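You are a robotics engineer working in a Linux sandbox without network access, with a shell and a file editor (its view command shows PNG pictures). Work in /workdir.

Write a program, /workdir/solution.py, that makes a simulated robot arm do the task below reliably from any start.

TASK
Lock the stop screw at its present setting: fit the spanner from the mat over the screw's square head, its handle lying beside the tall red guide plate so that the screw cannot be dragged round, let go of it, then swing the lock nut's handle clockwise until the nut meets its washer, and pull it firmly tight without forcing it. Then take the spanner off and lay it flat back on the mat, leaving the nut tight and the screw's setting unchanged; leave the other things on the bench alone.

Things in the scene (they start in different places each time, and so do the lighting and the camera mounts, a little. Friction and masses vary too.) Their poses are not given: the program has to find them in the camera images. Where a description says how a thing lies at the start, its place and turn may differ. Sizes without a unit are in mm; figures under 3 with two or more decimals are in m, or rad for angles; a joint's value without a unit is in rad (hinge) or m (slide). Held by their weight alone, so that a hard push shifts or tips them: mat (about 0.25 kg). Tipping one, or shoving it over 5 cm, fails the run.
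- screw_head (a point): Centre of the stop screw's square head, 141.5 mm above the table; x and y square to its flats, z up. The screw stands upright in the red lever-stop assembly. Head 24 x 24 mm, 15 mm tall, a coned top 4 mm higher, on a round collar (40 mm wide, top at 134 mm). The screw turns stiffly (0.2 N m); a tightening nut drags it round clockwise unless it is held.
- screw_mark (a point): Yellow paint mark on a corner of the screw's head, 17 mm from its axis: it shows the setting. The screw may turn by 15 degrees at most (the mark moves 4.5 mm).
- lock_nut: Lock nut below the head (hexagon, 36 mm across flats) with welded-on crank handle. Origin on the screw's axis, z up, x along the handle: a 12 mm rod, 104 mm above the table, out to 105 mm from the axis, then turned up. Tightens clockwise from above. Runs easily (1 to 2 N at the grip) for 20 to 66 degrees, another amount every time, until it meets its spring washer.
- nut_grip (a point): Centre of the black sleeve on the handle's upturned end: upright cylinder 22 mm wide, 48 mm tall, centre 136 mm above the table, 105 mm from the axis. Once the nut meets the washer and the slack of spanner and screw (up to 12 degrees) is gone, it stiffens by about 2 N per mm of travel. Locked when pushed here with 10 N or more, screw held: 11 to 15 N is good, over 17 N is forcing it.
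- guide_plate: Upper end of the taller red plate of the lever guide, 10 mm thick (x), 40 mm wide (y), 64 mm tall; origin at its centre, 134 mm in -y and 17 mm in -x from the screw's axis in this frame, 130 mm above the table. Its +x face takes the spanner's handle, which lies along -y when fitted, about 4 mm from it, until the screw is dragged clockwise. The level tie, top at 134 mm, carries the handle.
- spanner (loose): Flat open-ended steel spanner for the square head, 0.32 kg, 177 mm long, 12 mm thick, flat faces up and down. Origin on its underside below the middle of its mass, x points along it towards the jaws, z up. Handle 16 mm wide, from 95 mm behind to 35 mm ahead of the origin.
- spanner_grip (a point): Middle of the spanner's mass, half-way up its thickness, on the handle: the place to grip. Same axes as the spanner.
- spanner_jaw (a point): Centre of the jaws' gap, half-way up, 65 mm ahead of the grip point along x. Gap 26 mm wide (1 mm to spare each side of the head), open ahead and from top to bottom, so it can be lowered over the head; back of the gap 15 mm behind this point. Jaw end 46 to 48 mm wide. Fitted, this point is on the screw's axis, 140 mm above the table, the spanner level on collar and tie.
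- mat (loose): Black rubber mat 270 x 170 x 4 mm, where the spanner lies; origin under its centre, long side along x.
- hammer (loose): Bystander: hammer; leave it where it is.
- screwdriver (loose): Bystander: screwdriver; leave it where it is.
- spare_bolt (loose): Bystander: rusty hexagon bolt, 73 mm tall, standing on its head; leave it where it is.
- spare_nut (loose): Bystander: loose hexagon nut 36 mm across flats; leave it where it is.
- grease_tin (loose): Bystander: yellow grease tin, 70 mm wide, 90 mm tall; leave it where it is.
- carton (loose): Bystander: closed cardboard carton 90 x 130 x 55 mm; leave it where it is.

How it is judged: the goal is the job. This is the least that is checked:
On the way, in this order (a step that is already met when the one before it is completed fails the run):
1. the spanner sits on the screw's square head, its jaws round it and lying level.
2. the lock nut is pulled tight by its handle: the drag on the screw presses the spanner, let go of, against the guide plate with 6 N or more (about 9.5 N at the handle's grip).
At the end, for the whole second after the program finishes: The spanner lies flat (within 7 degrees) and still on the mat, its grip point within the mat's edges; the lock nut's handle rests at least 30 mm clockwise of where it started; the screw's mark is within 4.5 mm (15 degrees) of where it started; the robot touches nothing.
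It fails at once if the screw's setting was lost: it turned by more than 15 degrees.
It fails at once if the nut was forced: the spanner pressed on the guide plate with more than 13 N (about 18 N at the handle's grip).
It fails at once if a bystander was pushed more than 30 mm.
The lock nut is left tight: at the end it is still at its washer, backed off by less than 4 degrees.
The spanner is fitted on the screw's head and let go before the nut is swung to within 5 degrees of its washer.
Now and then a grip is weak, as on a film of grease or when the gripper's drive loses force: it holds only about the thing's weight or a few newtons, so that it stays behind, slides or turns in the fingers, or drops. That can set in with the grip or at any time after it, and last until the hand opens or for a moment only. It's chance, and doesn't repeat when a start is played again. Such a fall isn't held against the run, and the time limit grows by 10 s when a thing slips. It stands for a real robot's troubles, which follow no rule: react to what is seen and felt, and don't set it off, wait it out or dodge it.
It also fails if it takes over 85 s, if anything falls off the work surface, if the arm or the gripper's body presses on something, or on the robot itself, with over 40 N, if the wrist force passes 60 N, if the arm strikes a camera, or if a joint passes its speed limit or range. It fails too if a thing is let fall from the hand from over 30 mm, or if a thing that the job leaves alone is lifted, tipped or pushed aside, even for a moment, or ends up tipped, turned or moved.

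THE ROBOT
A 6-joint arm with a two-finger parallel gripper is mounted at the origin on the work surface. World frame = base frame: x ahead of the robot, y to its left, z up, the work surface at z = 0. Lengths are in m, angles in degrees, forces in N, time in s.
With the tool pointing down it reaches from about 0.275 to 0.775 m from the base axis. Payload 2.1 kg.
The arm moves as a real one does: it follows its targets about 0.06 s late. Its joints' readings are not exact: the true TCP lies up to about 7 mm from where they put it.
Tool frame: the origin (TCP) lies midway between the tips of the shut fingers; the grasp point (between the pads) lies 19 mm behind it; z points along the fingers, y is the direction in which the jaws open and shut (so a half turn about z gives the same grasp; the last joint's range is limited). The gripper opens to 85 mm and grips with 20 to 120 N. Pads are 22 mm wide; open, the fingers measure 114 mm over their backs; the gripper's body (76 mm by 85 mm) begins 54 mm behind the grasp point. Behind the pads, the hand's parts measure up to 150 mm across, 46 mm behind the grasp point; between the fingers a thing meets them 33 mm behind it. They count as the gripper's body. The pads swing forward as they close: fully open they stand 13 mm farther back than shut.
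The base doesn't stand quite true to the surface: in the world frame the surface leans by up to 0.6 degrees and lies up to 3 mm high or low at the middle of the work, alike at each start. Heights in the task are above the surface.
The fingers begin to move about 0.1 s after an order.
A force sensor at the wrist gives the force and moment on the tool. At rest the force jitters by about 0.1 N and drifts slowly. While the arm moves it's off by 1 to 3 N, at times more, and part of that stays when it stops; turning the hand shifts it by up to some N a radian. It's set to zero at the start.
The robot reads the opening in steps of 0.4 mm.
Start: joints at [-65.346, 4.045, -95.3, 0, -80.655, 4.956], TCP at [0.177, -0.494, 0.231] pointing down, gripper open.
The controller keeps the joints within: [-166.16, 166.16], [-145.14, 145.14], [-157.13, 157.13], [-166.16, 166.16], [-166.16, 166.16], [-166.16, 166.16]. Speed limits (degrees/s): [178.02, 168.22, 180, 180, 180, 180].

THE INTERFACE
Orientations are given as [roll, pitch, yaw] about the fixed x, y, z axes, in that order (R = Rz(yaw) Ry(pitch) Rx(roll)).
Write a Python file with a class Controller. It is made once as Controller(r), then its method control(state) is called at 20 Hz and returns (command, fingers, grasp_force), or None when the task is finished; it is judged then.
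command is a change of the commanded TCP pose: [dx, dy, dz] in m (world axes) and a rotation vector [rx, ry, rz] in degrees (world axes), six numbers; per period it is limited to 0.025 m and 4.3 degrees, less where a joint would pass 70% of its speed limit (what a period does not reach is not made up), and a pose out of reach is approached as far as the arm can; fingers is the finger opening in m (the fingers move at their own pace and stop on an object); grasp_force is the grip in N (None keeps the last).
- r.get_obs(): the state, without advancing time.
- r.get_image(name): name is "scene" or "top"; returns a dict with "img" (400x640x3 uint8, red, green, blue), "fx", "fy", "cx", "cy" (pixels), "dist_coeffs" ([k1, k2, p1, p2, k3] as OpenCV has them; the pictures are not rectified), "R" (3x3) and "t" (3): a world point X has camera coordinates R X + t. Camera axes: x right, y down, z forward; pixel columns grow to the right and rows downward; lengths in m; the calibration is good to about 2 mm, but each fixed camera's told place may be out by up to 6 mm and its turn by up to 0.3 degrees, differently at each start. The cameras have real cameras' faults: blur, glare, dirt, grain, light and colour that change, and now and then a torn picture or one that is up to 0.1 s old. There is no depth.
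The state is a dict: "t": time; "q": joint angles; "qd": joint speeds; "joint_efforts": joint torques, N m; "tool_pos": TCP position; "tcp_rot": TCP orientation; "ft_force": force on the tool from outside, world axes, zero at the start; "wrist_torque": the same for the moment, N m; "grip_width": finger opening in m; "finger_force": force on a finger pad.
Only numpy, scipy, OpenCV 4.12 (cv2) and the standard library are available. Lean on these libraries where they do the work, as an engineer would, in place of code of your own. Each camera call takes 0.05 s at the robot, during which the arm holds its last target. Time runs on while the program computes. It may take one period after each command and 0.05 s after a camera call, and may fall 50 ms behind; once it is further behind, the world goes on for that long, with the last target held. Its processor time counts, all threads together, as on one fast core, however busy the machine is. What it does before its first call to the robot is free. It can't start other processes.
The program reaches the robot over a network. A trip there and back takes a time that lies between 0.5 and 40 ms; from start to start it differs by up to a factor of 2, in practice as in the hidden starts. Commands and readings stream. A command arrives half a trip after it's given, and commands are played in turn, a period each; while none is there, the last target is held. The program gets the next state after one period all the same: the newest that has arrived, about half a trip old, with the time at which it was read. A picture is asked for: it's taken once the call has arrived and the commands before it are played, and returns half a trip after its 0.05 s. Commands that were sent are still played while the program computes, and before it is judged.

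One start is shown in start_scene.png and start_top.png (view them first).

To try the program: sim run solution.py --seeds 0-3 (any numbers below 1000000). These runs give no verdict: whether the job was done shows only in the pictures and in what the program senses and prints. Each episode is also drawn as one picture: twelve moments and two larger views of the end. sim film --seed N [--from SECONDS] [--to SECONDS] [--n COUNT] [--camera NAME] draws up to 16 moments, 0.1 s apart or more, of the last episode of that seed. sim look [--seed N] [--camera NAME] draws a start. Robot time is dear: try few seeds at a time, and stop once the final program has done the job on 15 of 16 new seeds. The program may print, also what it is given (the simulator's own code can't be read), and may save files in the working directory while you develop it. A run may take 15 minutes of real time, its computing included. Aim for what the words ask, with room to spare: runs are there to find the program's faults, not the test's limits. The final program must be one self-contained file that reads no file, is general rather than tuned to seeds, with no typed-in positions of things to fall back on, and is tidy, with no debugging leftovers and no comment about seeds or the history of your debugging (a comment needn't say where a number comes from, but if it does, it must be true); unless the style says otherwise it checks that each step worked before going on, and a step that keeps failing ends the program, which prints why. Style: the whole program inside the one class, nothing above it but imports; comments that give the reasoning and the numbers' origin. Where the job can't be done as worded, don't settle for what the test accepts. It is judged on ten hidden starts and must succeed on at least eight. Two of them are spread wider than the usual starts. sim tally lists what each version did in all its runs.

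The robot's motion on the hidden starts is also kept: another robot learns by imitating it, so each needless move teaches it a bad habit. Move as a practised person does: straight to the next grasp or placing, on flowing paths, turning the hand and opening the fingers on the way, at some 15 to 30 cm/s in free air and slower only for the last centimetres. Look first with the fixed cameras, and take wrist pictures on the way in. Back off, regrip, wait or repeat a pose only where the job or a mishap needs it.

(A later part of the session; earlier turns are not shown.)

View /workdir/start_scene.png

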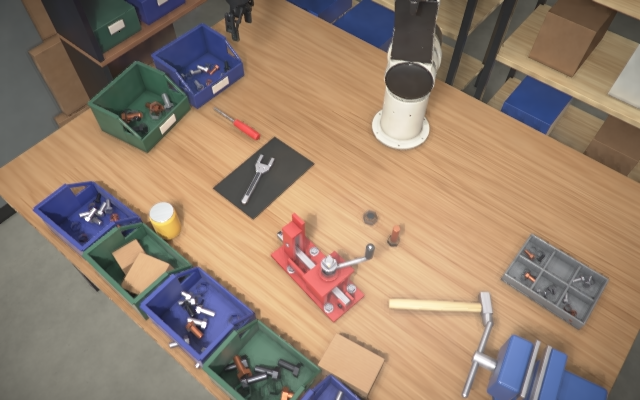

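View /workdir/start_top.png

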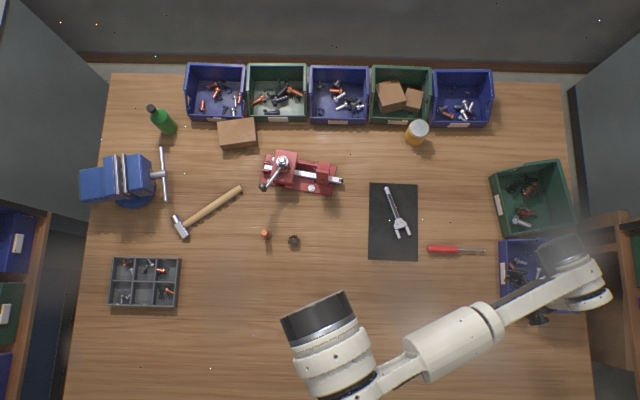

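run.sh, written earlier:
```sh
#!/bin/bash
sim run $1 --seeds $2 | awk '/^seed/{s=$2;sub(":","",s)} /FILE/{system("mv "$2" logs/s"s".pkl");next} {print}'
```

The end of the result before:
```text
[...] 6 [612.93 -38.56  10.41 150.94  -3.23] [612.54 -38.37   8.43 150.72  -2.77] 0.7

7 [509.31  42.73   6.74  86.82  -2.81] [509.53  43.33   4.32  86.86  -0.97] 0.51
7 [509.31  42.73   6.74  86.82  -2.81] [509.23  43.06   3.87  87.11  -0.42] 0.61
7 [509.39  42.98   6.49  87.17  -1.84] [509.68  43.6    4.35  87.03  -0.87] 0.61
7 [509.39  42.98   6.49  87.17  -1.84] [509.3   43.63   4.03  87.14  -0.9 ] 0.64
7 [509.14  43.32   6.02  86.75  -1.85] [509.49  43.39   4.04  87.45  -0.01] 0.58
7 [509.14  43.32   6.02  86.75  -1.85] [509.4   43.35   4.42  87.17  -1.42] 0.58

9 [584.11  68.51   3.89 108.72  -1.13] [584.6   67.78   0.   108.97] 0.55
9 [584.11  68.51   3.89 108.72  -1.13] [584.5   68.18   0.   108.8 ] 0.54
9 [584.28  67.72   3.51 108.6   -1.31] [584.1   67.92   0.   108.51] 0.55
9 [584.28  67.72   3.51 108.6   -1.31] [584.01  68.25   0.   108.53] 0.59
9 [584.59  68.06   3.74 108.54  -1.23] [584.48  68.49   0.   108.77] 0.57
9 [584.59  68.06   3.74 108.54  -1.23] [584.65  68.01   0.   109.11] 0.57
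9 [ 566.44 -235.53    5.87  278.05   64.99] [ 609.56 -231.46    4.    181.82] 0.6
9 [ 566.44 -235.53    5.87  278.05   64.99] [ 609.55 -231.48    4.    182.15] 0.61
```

```bash
cd /workdir && cat solution.py && cat dev.py && cat run.sh && ls && sim tally
```

```text
import cv2
import numpy as np
from scipy.interpolate import BSpline
from scipy.optimize import differential_evolution
from scipy.spatial.transform import Rotation


class Controller:
    """Locks the stop screw: spanner on, nut tight, spanner back on the mat.

    The jaws have 1 mm to spare, while cameras and arm may each be 7 mm out. So all things are
    placed where the scene camera sees them, the hand and the held spanner are sighted in that
    same camera, where the errors cancel, and heights are found by touch.

    Lengths are in mm and angles in degrees. A pose is (x, y, z, yaw); a spanner that does not
    lie flat has its pitch as a fifth number. "Rig" is the red assembly, its frame that of the
    screw at table level. The steps are generators that yield one hand target per period; the
    hand always points straight down.
    """

    class Failed(Exception):
        """The job cannot go on."""

    class Mishap(Exception):
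        """A step went wrong; the spanner is looked for and the job taken up from there."""

    DT = 0.05
    SPEED, ACCEL = 280.0, 750.0  # mm/s and mm/s^2 in free air
    MM_PER_DEGREE = 3.4          # makes SPEED 82 degrees/s, just under the 4.3 allowed per period
    MAT_TOP, SEAT = 4.0, 134.0   # from the task: top of the mat, top of collar and tie
    JAW, CRANK = 65.0, 105.0     # from the task: grip point to jaws, screw's axis to the sleeve
    HOVER, CARRY = 174.0, 188.0  # heights that clear the guide plate (162) and the sleeve's cap (165)
    FIRM, LIGHT = 100.0, 20.0    # N; the firm grip keeps the spanner from turning in the fingertips
    AJAR = 44.0                  # opening with 11 mm to spare on each side of the sleeve
    PULL = 12.5                  # N at the sleeve, within the task's good range of 11 to 15
    MISHAPS = 10                 # one slip can count twice: as it starts and as the spanner drops
    AREA = np.array([200.0, -600.0, 840.0, 500.0])  # searched bench (x0, y0, x1, y1): the reach ahead

    def __init__(self, r):
        self.r = r
        self.steps = self.job()
        self.target = None
        self.change = np.zeros(4)
        self.opening, self.grip = 85.0, self.FIRM
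        self.holding = self.slipped = self.tight = False

    def control(self, state):
        self.sense(state)
        if self.target is None:
            self.target = self.tcp.copy()
        try:
            target = self.advance()
        except StopIteration:
            return None
        except self.Failed as why:
            print(f"Stopped: {why}.")
            return None
        self.change, self.target = target - self.target, np.array(target, float)
        return [*self.change[:3] / 1000, 0, 0, self.change[3]], self.opening / 1000, self.grip

    def sense(self, state):
        self.time = state["t"]
        self.joints = np.array(state["q"])
        # Pointing down, the yaw is joint 1 less joint 6; that tells which full turn it is on.
        yaw = self.joints[0] - self.joints[5]
        self.tcp = np.r_[np.array(state["tool_pos"]) * 1000, yaw + self.wrap(state["tcp_rot"][2] - yaw)]
        self.wrench = np.r_[state["ft_force"], state["wrist_torque"]]
        self.width = state["grip_width"] * 1000
        self.pad_force = state["finger_force"]

    def advance(self):
        """Runs the job for one period, watching the grip whatever step is under way."""
        if self.holding:
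            if self.width < 7:
                self.holding = False
                self.last_seen = self.tcp[:3] - self.offset
                return self.steps.throw(self.Mishap("the spanner has left the fingers"))
            # The pads splay as the handle slides towards their tips, so the opening reads less.
            if self.pad_force < 0.6 * self.grip or self.width < self.held_width - 1.5:
                self.slipped = True
        return next(self.steps)

    # ------------------------------------------------------------------ the job

    def job(self):
        """Chooses each step by where the spanner is (None: unknown) and whether the nut is tight."""
        spanner = self.survey()
        mishaps = 0
        while spanner is None or not (self.tight and self.on_mat(spanner)):
            try:
                if spanner is None:
                    yield from self.brake()
                    spanner = yield from (self.lay_down() if self.holding else self.search())
                elif np.array_equal(spanner, self.seated_pose()):
                    if not self.tight:
                        yield from self.tighten()
                    yield from self.take_off()
                    spanner = yield from self.lay_down()
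                else:
                    yield from self.pick(spanner)
                    # A spanner held askew is first laid flat on the mat and gripped afresh.
                    spanner = yield from (self.lay_down() if self.tight or self.slipped else self.fit_spanner())
            except self.Mishap as why:
                mishaps += 1
                if mishaps == self.MISHAPS:
                    raise self.Failed(f"too many mishaps, the last being that {why}")
                print(f"At {self.time:.1f} s: {why}.")
                spanner = None
        print("Done: the nut is tight and the spanner is back on the mat.")

    def pick(self, spanner):
        """Grips the handle from above: at the grip point, or behind it if the rig is in the way."""
        flat = len(spanner) == 4
        roomy = flat and self.clearance(spanner, 0, 55) > 30
        self.opening = 55.0 if roomy else 36.0
        self.behind = max(range(0, 85, 6), key=lambda d: min(self.clearance(spanner, d, self.opening), 0))
        spot = self.place([-self.behind, 0, 0], spanner)
        yaw = self.hand_yaw(spot, spanner[3], to_fit=not self.tight)
        self.flip = yaw - spanner[3]

        above = np.r_[spot + self.offset + [0, 0, 44], yaw]
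        if roomy and not self.near_rig(self.target, above):
            yield from self.move(np.r_[above[:2], np.clip(self.target[2] - 60, 110, 150), yaw], above, end=40)
        else:
            yield from self.hop(np.r_[above[:2], max(self.HOVER, above[2]), yaw], end=80)
            if (yield from self.touch(80, above[2], 6)):
                raise self.Mishap("the way down to the spanner is blocked")
        # The picture is taken on a slow stretch, where its being 0.1 s old makes only 4 mm.
        yield from self.move(self.target - [0, 0, 8, 0], start=40, end=40)
        self.sight_hand(self.look("scene", 1))
        low = np.r_[spot + self.offset + [0, 0, 7 if flat else 14], yaw]
        yield from self.move(np.r_[low[:2], (low[2] + self.target[2]) / 2, yaw], low, start=40, end=18)

        # The handle is only 12 mm thick, so the tips feel for the surface and close 1.5 mm above it.
        # Beside a spanner that is propped up they stop 4 mm below its underside.
        swing = self.swing(self.opening)
        touched = yield from self.touch(18, low[2] - (24 if flat else 18 + swing), 3)
        tips = self.tcp[2] + swing
        if flat:
            if not touched or tips > spot[2] + 10.5:
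                raise self.Mishap("the fingers did not reach the surface beside the spanner")
            self.offset[2] = tips - spot[2]
            self.opening, self.grip = 0.0, self.FIRM
        yield from self.move(np.r_[low[:2], tips + 1.5 * touched, yaw], start=30)
        if flat:
            self.rest = self.wrench
            yield from self.close()
        else:
            yield from self.close_gently()
        self.above = self.tcp[2] - self.offset[2] - spot[2]
        if not flat or self.behind:
            yield from self.ease_up()
            self.slipped = True

    def close(self):
        """Grips firmly. The 16 mm handle then reads about 13 mm, as the pads give."""
        for _ in range(3):
            self.opening, self.grip = 0.0, self.FIRM
            for _ in range(12):
                if self.pad_force > 0.8 * self.FIRM:
                    break
                yield self.target
            if not 10 < self.width < 17.5:
                raise self.Mishap(f"the fingers did not close on the handle ({self.width:.1f} mm)")
            if self.pad_force > 0.8 * self.FIRM:
                self.holding, self.slipped, self.held_width = True, False, self.width
                return
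            self.opening = 26.0  # the grip is weak: take it afresh
            yield from self.wait(5)
        raise self.Mishap("the grip stays weak")

    def close_gently(self, pull=0.0):
        """Closes on a spanner that cannot give way: lightly at first, the hand following it."""
        self.rest, self.grip = self.wrench, self.LIGHT
        while self.opening > 10:
            self.opening -= 6 if self.opening > 28 else 1.5
            yield self.target + self.give_way(pull * (self.pad_force > 0.5))
        for _ in range(12):
            step = self.give_way(pull * (self.pad_force > 0.5))
            if abs(step).max() < 0.12 and self.pad_force > 0.7 * self.LIGHT:
                break
            yield self.target + step
        yield from self.close()

    def ease_up(self, pull=0.0):
        """Lifts the spanner clear of the head (19 mm tall), slowly for as long as it drags."""
        bottom, speed = self.target[2], 0
        while True:
            drag, risen = self.rest[2] - self.wrench[2], self.target[2] - bottom
            free = drag < 6 and risen > 6  # its weight is 3 N
            if free and risen > 26:
                return
            if drag > 40 or risen > 55:
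                raise self.Mishap("the spanner is caught")
            if not free and risen > 23:
                self.slipped = True  # the jaws are still on the head, so it has turned in the fingers
            speed = min(speed + 20, 90) if free else 24
            yield self.target + self.give_way(pull * (not free)) + [0, 0, speed * self.DT, 0]

    def fit_spanner(self):
        """Carries the spanner over the screw, lines it up by sight and lowers it by feel."""
        across, along, _ = self.turn(self.rig[3]).T
        hover = self.place([0, -self.JAW, self.HOVER + self.above], self.rig) + self.offset
        # Half a degree extra widens the 4 mm between handle and guide plate to 5 mm.
        yaw = self.reachable(hover, self.rig[3] + 90.5 + self.flip)
        for target in self.carry(np.r_[hover, yaw]):
            if self.slipped:
                raise self.Mishap("the spanner has shifted in the fingers")
            yield target
        yield from self.wait(3)
        jaw = self.sight_held(self.look("scene", 3))
        # Felt both ways in trial fits, the middle of the jaws' play lay 0.8 mm nearer the plate
        # than the picture puts it. The slow part starts 2 mm above the head's cone.
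        seat = self.SEAT + self.offset[2] + self.above
        goal = np.r_[self.tcp[:2] + (self.rig[:3] - jaw - 0.8 * across)[:2], seat + 21, yaw]
        yield from self.move(goal + [0, 0, 10, 0], goal, end=16)

        side = 0
        for _ in range(6):
            if not (yield from self.touch(16, seat - 7, 2.5)):
                raise self.Mishap("the spanner met neither collar nor tie")
            if self.tcp[2] < seat + 7:  # a jaw caught on the head stops 15 mm higher
                break
            load = 0
            for _ in range(3):
                yield self.target
                load += (self.wrench - self.rest) / 3
            # The cone pushes the way to go. On the flat rim, the roll about the spanner (0.183 m
            # below the sensor, from measured moments) tells which jaw is caught.
            push = load[:3] @ across
            roll = load[3:] @ along + 0.183 * push
            side = np.sign(push) if abs(push) > 1.2 else side or -np.sign(roll)
            # Steps of 1.1 mm cannot skip the 2 mm of play; each also frees the back of the gap a little.
            yield self.target + [0, 0, 2, 0]
            yield self.target + np.r_[1.1 * side * across - 0.4 * along, 0]
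            yield from self.wait(2)
        else:
            raise self.Mishap("the jaws will not go over the head")
        # Seated, the hand is in line with the screw: the best measure of the offset there is.
        self.offset += across * ((self.tcp[:3] - self.offset - self.rig[:3]) @ across)
        yield from self.let_go(self.seated_pose())
        return self.seated_pose()

    def let_go(self, where):
        self.holding, self.opening, self.last_seen = False, self.AJAR, where[:3]
        yield from self.wait(3)  # the fingers start 0.1 s late

    def tighten(self):
        """Swings the handle with the sleeve between the open fingers, one pad pushing it.

        Pushed so, the sleeve is free to follow its own circle, and the pads measure the pull
        without the drift of several newtons that turning the hand gives the wrist sensor.
        """
        # With the tips at 142 mm the sleeve bears on the pads' lower half; higher up they tilt.
        axis = self.rig[:3] + self.offset + [0, 0, 142]
        start = self.crank
        lead = np.degrees((self.AJAR - 22) / 2 / self.CRANK)  # of the hand over the sleeve
        yaw = self.hand_yaw(self.place([self.CRANK, 0, 0], [*axis, start]), start, swing=100)

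        def at(swung):
            return np.r_[self.place([self.CRANK, 0, 0], [*axis, start - swung]), yaw - max(swung - lead, 0)]

        self.opening, self.grip = self.AJAR, self.FIRM
        yield from self.hop(at(0))
        if self.pad_force > 3:
            raise self.Mishap("a finger has come down on the nut's handle")
        if not (self.sight_seated(self.look("scene", 1)) or self.sight_seated(self.look("scene", 3))):
            raise self.Mishap("the spanner is not seen on the head")

        swung = step = pull = 0.0
        rest = self.wrench[:3]
        while pull < self.PULL:
            if swung > lead + 95:  # the task's 66 degrees of run and 12 of slack, and the give
                raise self.Failed("the nut does not come tight")
            # Briskly while it runs free, slower as the screw is dragged along (2 N more), then
            # closing in on the pull; that gain is stable up to the task's 2 N per mm.
            pace = 2.0 if pull < 2.6 else 1.1 if pull < 4 else 0.1 + 0.075 * (self.PULL - pull)
            step = min(step + 0.4, pace)
            swung += step
            yield at(swung)
            # The pad force is the mean of both pads. The wrist sensor stands by, 3 N behind it.
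            felt = (self.wrench[:3] - rest) @ self.turn(start - swung + lead)[:, 1]
            pull = max(2 * self.pad_force, felt - 3)
            if pull < 3 and felt < 4:
                rest = rest + 0.2 * (self.wrench[:3] - rest)
        yield from self.wait(4)
        if swung - lead < 20:
            raise self.Failed("the nut's handle is blocked before it can have reached the washer")
        # Under the pull, arm and finger have given about 3 degrees.
        self.tight, self.crank = True, start - swung + lead + 3
        yield from self.move(at(swung - lead - 3))
< truncated lines 292-710 >
....6, 103, 109) @ turn],
            "collar": [drum(0, 0, 20, 130, 134, 14), box(-12, 12, -12, 12, 134, 149)],
            "sleeve": [drum(self.CRANK, 0, 10.2, 113, 164.5) @ turn],
        }

    def rig_solids(self, pose, crank, view):
        parts, turn = list(self.rig_parts(crank - pose[3]).values()), self.turn(pose[3])
        if (view["eye"] - pose[:3]) @ turn[:, 0] < 0:
            parts[2:8] = parts[7:1:-1]  # the row from leg to leg is painted towards the camera
        return [solid @ turn.T + pose[:3] for part in parts for solid in part]

    def spanner_solids(self, pose):
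        """Handle, shoulder and jaws: their top faces only, as the sides mostly look dark."""
        shoulder = [(16, -9), (37, -23), (50, -23), (50, 23), (37, 23), (16, 9)]
        solids = [self.box(-100, 16, -8, 8, 11, 12), self.prism(shoulder, 11, 12),
                  self.box(50, 82, -24, -12.5, 11, 12), self.box(50, 82, 12.5, 24, 11, 12)]
        return [self.place(solid, pose) for solid in solids]

    def hand_solids(self, tip):
        """Gripper body, sensor and wrist, then the wrist's motor and its dark cap, on the arm's left."""
        upright = [self.drum(0, 0, *size, 14) for size in ((37.4, 119, 174), (26, 174, 196), (25.4, 196, 253))]
        sideways = self.turn(self.joints[0]) @ [[1, 0, 0], [0, 0, 1], [0, -1, 0]]
        motor = [self.drum(0, 0, 39, *span, 14) @ sideways.T + [0, 0, 329] for span in ((10, 96), (96, 129))]
        return [solid + tip for solid in upright + motor]

    # ------------------------------------------------------------------ pictures

    def look(self, name, count):
        """A rectified view from one picture, or from three: their median drops a torn or old one."""
        shots = [self.r.get_image(name) for _ in range(count)]
        shot = shots[0]
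        img = shot["img"]
        if count == 3:
            a, b = shots[1]["img"], shots[2]["img"]
            img = np.clip(img, np.minimum(a, b), np.maximum(a, b))
        K = np.array([[shot["fx"], 0, shot["cx"]], [0, shot["fy"], shot["cy"]], [0, 0, 1]])
        R, t = np.array(shot["R"]), np.array(shot["t"]) * 1000
        if np.any(shot["dist_coeffs"]):
            img = cv2.undistort(img, K, np.array(shot["dist_coeffs"]))
        return {"img": np.float32(img), "P": K @ np.c_[R, t], "eye": -R.T @ t}

    def align(self, view):
        """Moves the top camera so that it agrees with the scene camera about the rig."""
        view["P"][:, 3] += view["P"][:, :3] @ self.shift
        view["eye"] -= self.shift
        return view

    def erase(self, view, solids):
        mask = np.zeros(view["img"].shape[:2], np.uint8)
        for solid in solids:
            cv2.fillConvexPoly(mask, np.int32(self.project(view, solid[1]) + 0.5), 1)
        mask = cv2.dilate(mask, np.ones((7, 7)))
        return np.float32(cv2.inpaint(np.uint8(view["img"]), mask, 3, cv2.INPAINT_TELEA))

    @staticmethod
    def redness(img):
        """Near zero for wood and grey, whose green lies half-way between their red and blue."""
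        r, g, b = cv2.split(cv2.GaussianBlur(img, (0, 0), 1))
        return np.clip((r - 2 * g + b) / (r + g + b + 30), 0, 0.25) * (r > b) * (r > g)

    @staticmethod
    def steeliness(img):
        """High for bright grey; low for the mat, for wood and for red paint."""
        return img[..., 2] - 0.5 * img[..., 0]

    def novelty(self, view, empty):
        """Where the view has become steelier or less warm in colour, which shadows do not do."""

        def clues(img):
            img = cv2.GaussianBlur(img, (0, 0), 0.8)
            return self.steeliness(img), (img[..., 0] - img[..., 2]) / (img.sum(2) + 40)

        gain = np.median(empty[::8, ::8] / (view["img"][::8, ::8] + 1), (0, 1))
        (steel, warmth), (old_steel, old_warmth) = clues(view["img"] * gain), clues(empty)
        return self.band(np.clip((steel - old_steel) / 50 + (old_warmth - warmth) / 0.25, 0, 1), 8)

    @staticmethod
    def band(img, width):
        """Takes out grain, and shadows and glare that are broader than the width."""
        img = cv2.GaussianBlur(img, (0, 0), 0.7)
        return img - cv2.GaussianBlur(img, (0, 0), width)

    @staticmethod
    def project(view, points):
        h = points @ view["P"][:, :3].T + view["P"][:, 3]
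        return h[..., :2] / h[..., 2:]

    def sample(self, view, feature, points):
        return cv2.remap(feature, np.float32(self.project(view, points)), None, cv2.INTER_LINEAR)

    def plan(self, view, feature, z, step):
        """The feature on the level plane at height z, columns along x and rows along y."""
        x0, y0, x1, y1 = self.AREA
        H = view["P"] @ [[step, 0, x0], [0, step, y0], [0, 0, z], [0, 0, 1]]
        return cv2.warpPerspective(feature, H, (int((x1 - x0) / step), int((y1 - y0) / step)),
                                   flags=cv2.INTER_LINEAR | cv2.WARP_INVERSE_MAP, borderMode=cv2.BORDER_REPLICATE)

    def plan_point(self, cell, z, step):
        return np.r_[self.AREA[:2] + step * np.array(cell), z]

    def window(self, view, solids, margin):
        pixels = self.project(view, np.vstack([solid.reshape(-1, 3) for solid in solids]))
        corner = np.int32(pixels.min(0) - margin)
        return corner, np.int32(pixels.max(0) + margin + 1) - corner

    @staticmethod
    def crop(img, corner, size):
        rows = np.clip(corner[1] + np.arange(size[1]), 0, img.shape[0] - 1)
        columns = np.clip(corner[0] + np.arange(size[0]), 0, img.shape[1] - 1)
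        return img[np.ix_(rows, columns)]

    def seek(self, view, feature, solids, shades, reach):
        """Slides the shaded solids over a feature by up to reach pixels. Returns the best
        correlation and the level shift of the solids that it stands for."""
        corner, size = self.window(view, solids, 4)
        stencil = np.zeros(size[::-1], np.float32)
        for solid, shade in zip(solids, shades):
            pixels = self.project(view, solid.reshape(-1, 3)) - corner
            cv2.fillConvexPoly(stencil, cv2.convexHull(np.int32(pixels * 16)), shade, shift=4)
        patch = np.float32(self.crop(feature, corner - reach, size + 2 * reach))
        match = cv2.matchTemplate(self.band(patch, 6), self.band(stencil, 6), cv2.TM_CCOEFF_NORMED)
        _, score, _, at = cv2.minMaxLoc(match)
        middle = np.mean([solid.mean((0, 1)) for solid in solids], axis=0)
        ray = np.linalg.solve(view["P"][:, :3], np.r_[self.project(view, middle) + at - reach, 1])
        return score, view["eye"] + ray * (middle[2] - view["eye"][2]) / ray[2] - middle

    def comparer(self, view, solids, empty):
        """Makes a function that paints solids like these and subtracts the view. Each face takes
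        the mean colour it covers, so no colour or lighting has to be known. The background is
        filled in from round about, with the detail of the empty bench if that is given."""
        fine = 4  # painted four times finer than the picture, for smooth edges
        corner, size = self.window(view, solids, 7)
        faces, first = [], 0
        for solid in solids:
            n = solid.shape[1]
            normals = np.cross(np.roll(solid[0], -1, 0) - solid[0], solid[1] - solid[0])
            for i in np.flatnonzero(np.sum(normals * (view["eye"] - solid[0]), 1) > 0):
                faces.append(first + np.array([i, (i + 1) % n, n + (i + 1) % n, n + i]))
            faces.append(first + np.arange(n, 2 * n))
            first += 2 * n

        def paint(solids, colours, channels):
            pixels = self.project(view, np.vstack([solid.reshape(-1, 3) for solid in solids]))
            pixels = np.int32(np.round(((pixels - corner + 0.5) * fine - 0.5) * 16))
            canvas = np.zeros((size[1] * fine, size[0] * fine, channels), np.uint8)
            for face, colour in zip(faces, colours):
                cv2.fillConvexPoly(canvas, pixels[face], colour, shift=4)
            return canvas

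        img = self.crop(view["img"], corner, size)
        labels = paint(solids, range(1, len(faces) + 1), 1)[1::2, 1::2, 0]
        free = cv2.erode(np.float32(labels[::2, ::2] == 0), np.ones((3, 3))) + 1e-3
        old = 0 if empty is None else self.crop(empty, corner, size)
        ground = old + (cv2.GaussianBlur((img - old) * free[..., None], (0, 0), 2.5)
                        / cv2.GaussianBlur(free, (0, 0), 2.5)[..., None])
        count = np.maximum(np.bincount(labels.ravel(), minlength=len(faces) + 1), 1)
        means = [np.bincount(labels.ravel(), channel.ravel(), len(count)) / count
                 for channel in cv2.split(cv2.resize(img, None, fx=2, fy=2))]
        colours = [(*colour, 255) for colour in np.transpose(means)[1:].tolist()]
        mix = np.float32([[0.4, 0.7, 0.2], [0.4, -0.7, 0.2], [0.4, 0, -0.4]])  # light, red-green, yellow-blue

        def difference(solids):
            drawn = cv2.resize(paint(solids, colours, 4), size.tolist(), interpolation=cv2.INTER_AREA)
            drawn = drawn[..., :3] + (1 - np.float32(drawn[..., 3:]) / 255) * ground
            return self.band(cv2.GaussianBlur(drawn, (0, 0), 0.6) - img, 3).reshape(-1, 3) @ mix

        return difference

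    def fit(self, view, model, x, steps, empty=None, rounds=5):
        """Refines x until the solids model(x) match the view: Gauss-Newton, with colours and
        weights taken afresh each round. Large errors, such as highlights, count for less."""
        for _ in range(rounds):
            solids = model(x)
            difference = self.comparer(view, solids, empty)
            error = difference(solids)
            weight = (1 + np.sum(error**2, 1, keepdims=True) / 64) ** -0.25
            slopes = [(weight * (difference(model(x + d)) - difference(model(x - d)))).ravel() / 2
                      for d in np.diag(steps)]
            change = np.linalg.lstsq(np.transpose(slopes), -(weight * error).ravel(), rcond=None)[0]
            x = x + np.clip(1.2 * change, -3, 3) * steps  # long steps, as the colours lag behind
            if abs(change).max() < 0.1:
                break
        return x

    # ------------------------------------------------------------------ geometry

    @staticmethod
    def wrap(angle):
        return (angle + 180) % 360 - 180

    @staticmethod
    def turn(yaw, pitch=0.0):
        return Rotation.from_euler("ZY", [yaw, pitch], degrees=True).as_matrix()

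    def place(self, points, pose):
        return np.array(points, float) @ self.turn(*pose[3:]).T + pose[:3]
import sys,pickle,time,os,traceback
import numpy as np
np.set_printoptions(suppress=True,precision=2,linewidth=200)
ns={};exec(compile(open('/workdir/solution.py').read(),'solution.py','exec'),ns)
class R:
    def __init__(s,r,c):s.r=r;s.c=c
    def get_obs(s):
        o=s.r.get_obs();s.c.obs.append((len(s.c.pics),o));return o
    def get_image(s,n):
        im=s.r.get_image(n);s.c.pics.append((s.c.tag(),n,im,s.c.st));return im
class Controller(ns['Controller']):
    def __init__(s,r):
        s.log=[];s.pics=[];s.obs=[];s.info=[];s.tg='';super().__init__(R(r,s))
    def tag(s):
        g=s.steps;n=[]
        while g is not None and hasattr(g,'gi_code'):
            n.append(g.gi_code.co_name[:8]);g=g.gi_yieldfrom
        return '.'.join(n[1:])
    def note(s,*a):
        print('%.2f'%s.time,*[round(float(x),2) if isinstance(x,(float,np.floating)) else x for x in a]);s.info.append((s.time,len(s.pics),a))
    def survey(s):
        p=super().survey();s.note('rig',s.rig,s.crank,'shift',s.shift[:2],'spanner',p,'mat',s.mat);return p
    def sight_hand(s,v):
        super().sight_hand(v);s.note('hand',s.offset.copy())
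    def sight_jaws(s,v,p,r):
        sc,sh=super().sight_jaws(v,p,r);s.note('jaws',sc,(sh@s.turn(p[3]))[:2]);return sc,sh
    def sight_held(s,v):
        return super().sight_held(v)+s.turn(s.rig[3])[:,0]*s.BIAS
    BIAS=0
    def find_flat(s,v,near=None):
        r=super().find_flat(v,near)
        if near is not None:s.note('flat',*r)
        return r
    def find_fallen(s,v):
        p=super().find_fallen(v);s.note('fallen',p);return p
    def touch(s,*a):
        r=yield from super().touch(*a);s.note('touch',r,s.tcp[2]-s.offset[2]);return r
    def close(s):
        yield from super().close();s.note('grip',s.width,'behind',s.behind)
    fault=None;left=0
    def inject(s,out):
        if s.fault is None:
            s.fault=[]
            if os.path.exists('/workdir/FAULT'):
                F=eval(open('/workdir/FAULT').read());k=min(F,key=lambda k:np.hypot(*(s.rig[:2]-k)));s.fault=list(F[k]);print('FAULT',s.fault)
        if s.fault and s.fault[0][0]=='bias':s.BIAS=s.BIAS+s.fault.pop(0)[1]
        if s.fault and s.holding:
            ph,d,n=s.fault[0];dist=np.linalg.norm(s.tcp[:2]-s.offset[:2]-s.seated_pose()[:2])
            if (ph=='in' and not s.tight and dist<d) or (ph=='out' and s.tight and dist>d) or (ph=='up' and s.tight and s.tcp[2]>d) or (ph=='down' and not s.tight and dist<20 and s.tcp[2]<d):
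                s.left=n;s.fault.pop(0);print('%.2f INJECT'%s.time,ph,d,n)
        if s.left:s.left-=1;return out[0],0.017,20
        return out
    def control(s,st):
        s.st=st;cmd=s.target
        try:out=super().control(st)
        except Exception:print(traceback.format_exc());out=None
        if out is not None:out=s.inject(out)
        s.log.append(dict(st,cmd=s.target if cmd is None else cmd,tag=s.tag(),open=s.opening))
        if out is None:
            s.final=[s.r.get_image('scene') for i in range(3)];s.note('peak pull',max(2*l['finger_force'] for l in s.log if l['tag'].startswith('tighten')) if s.tight else 0)
            fn='/workdir/logs/%d.pkl'%time.time_ns();pickle.dump((s.log,s.pics,s.info,s.obs,{k:v for k,v in vars(s).items() if isinstance(v,(float,int,np.ndarray))}),open(fn,'wb'));print('FILE',fn)
        return out
#!/bin/bash
sim run $1 --seeds $2 | awk '/^seed/{s=$2;sub(":","",s)} /FILE/{system("mv "$2" logs/s"s".pkl");next} {print}'
FAULT
a.png
b.png
ba.py
cap.py
data
dev.py
fv.py
hand.py
hv.py
logs
off.py
old
pics
probe.py
run.sh
show.py
solution.py
start_scene.png
start_top.png
t1.py
v1.py
v1_solution.py
v2.py
v2_solution.py
v3.py
v4.py
vis.py
vis2.py
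vis3.py
version 1, cap.py: 4 runs, on seeds 0-3; peak wrist force 0 N, highest fall 0 mm, largest shift of a thing to be left alone 0 mm
version 2, cap.py: 12 runs, on seeds 4-15; peak wrist force 0 N, highest fall 0 mm, largest shift of a thing to be left alone 0 mm
version 3, probe.py: 3 runs, on seeds 0-2; peak wrist force 33 N, highest fall 0 mm, largest shift of a thing to be left alone 0 mm
version 4, dev.py: 6 runs, on seeds 1-4; peak wrist force 32 N, highest fall 10 mm, largest shift of a thing to be left alone 0 mm
version 5, dev.py: 4 runs, on seeds 0,2-3,5; peak wrist force 27 N, highest fall 0 mm, largest shift of a thing to be left alone 0 mm
version 6, dev.py: 4 runs, on seeds 6-9; peak wrist force 29 N, highest fall 144 mm, largest shift of a thing to be left alone 0 mm
The program as it stands hasn't run.
```

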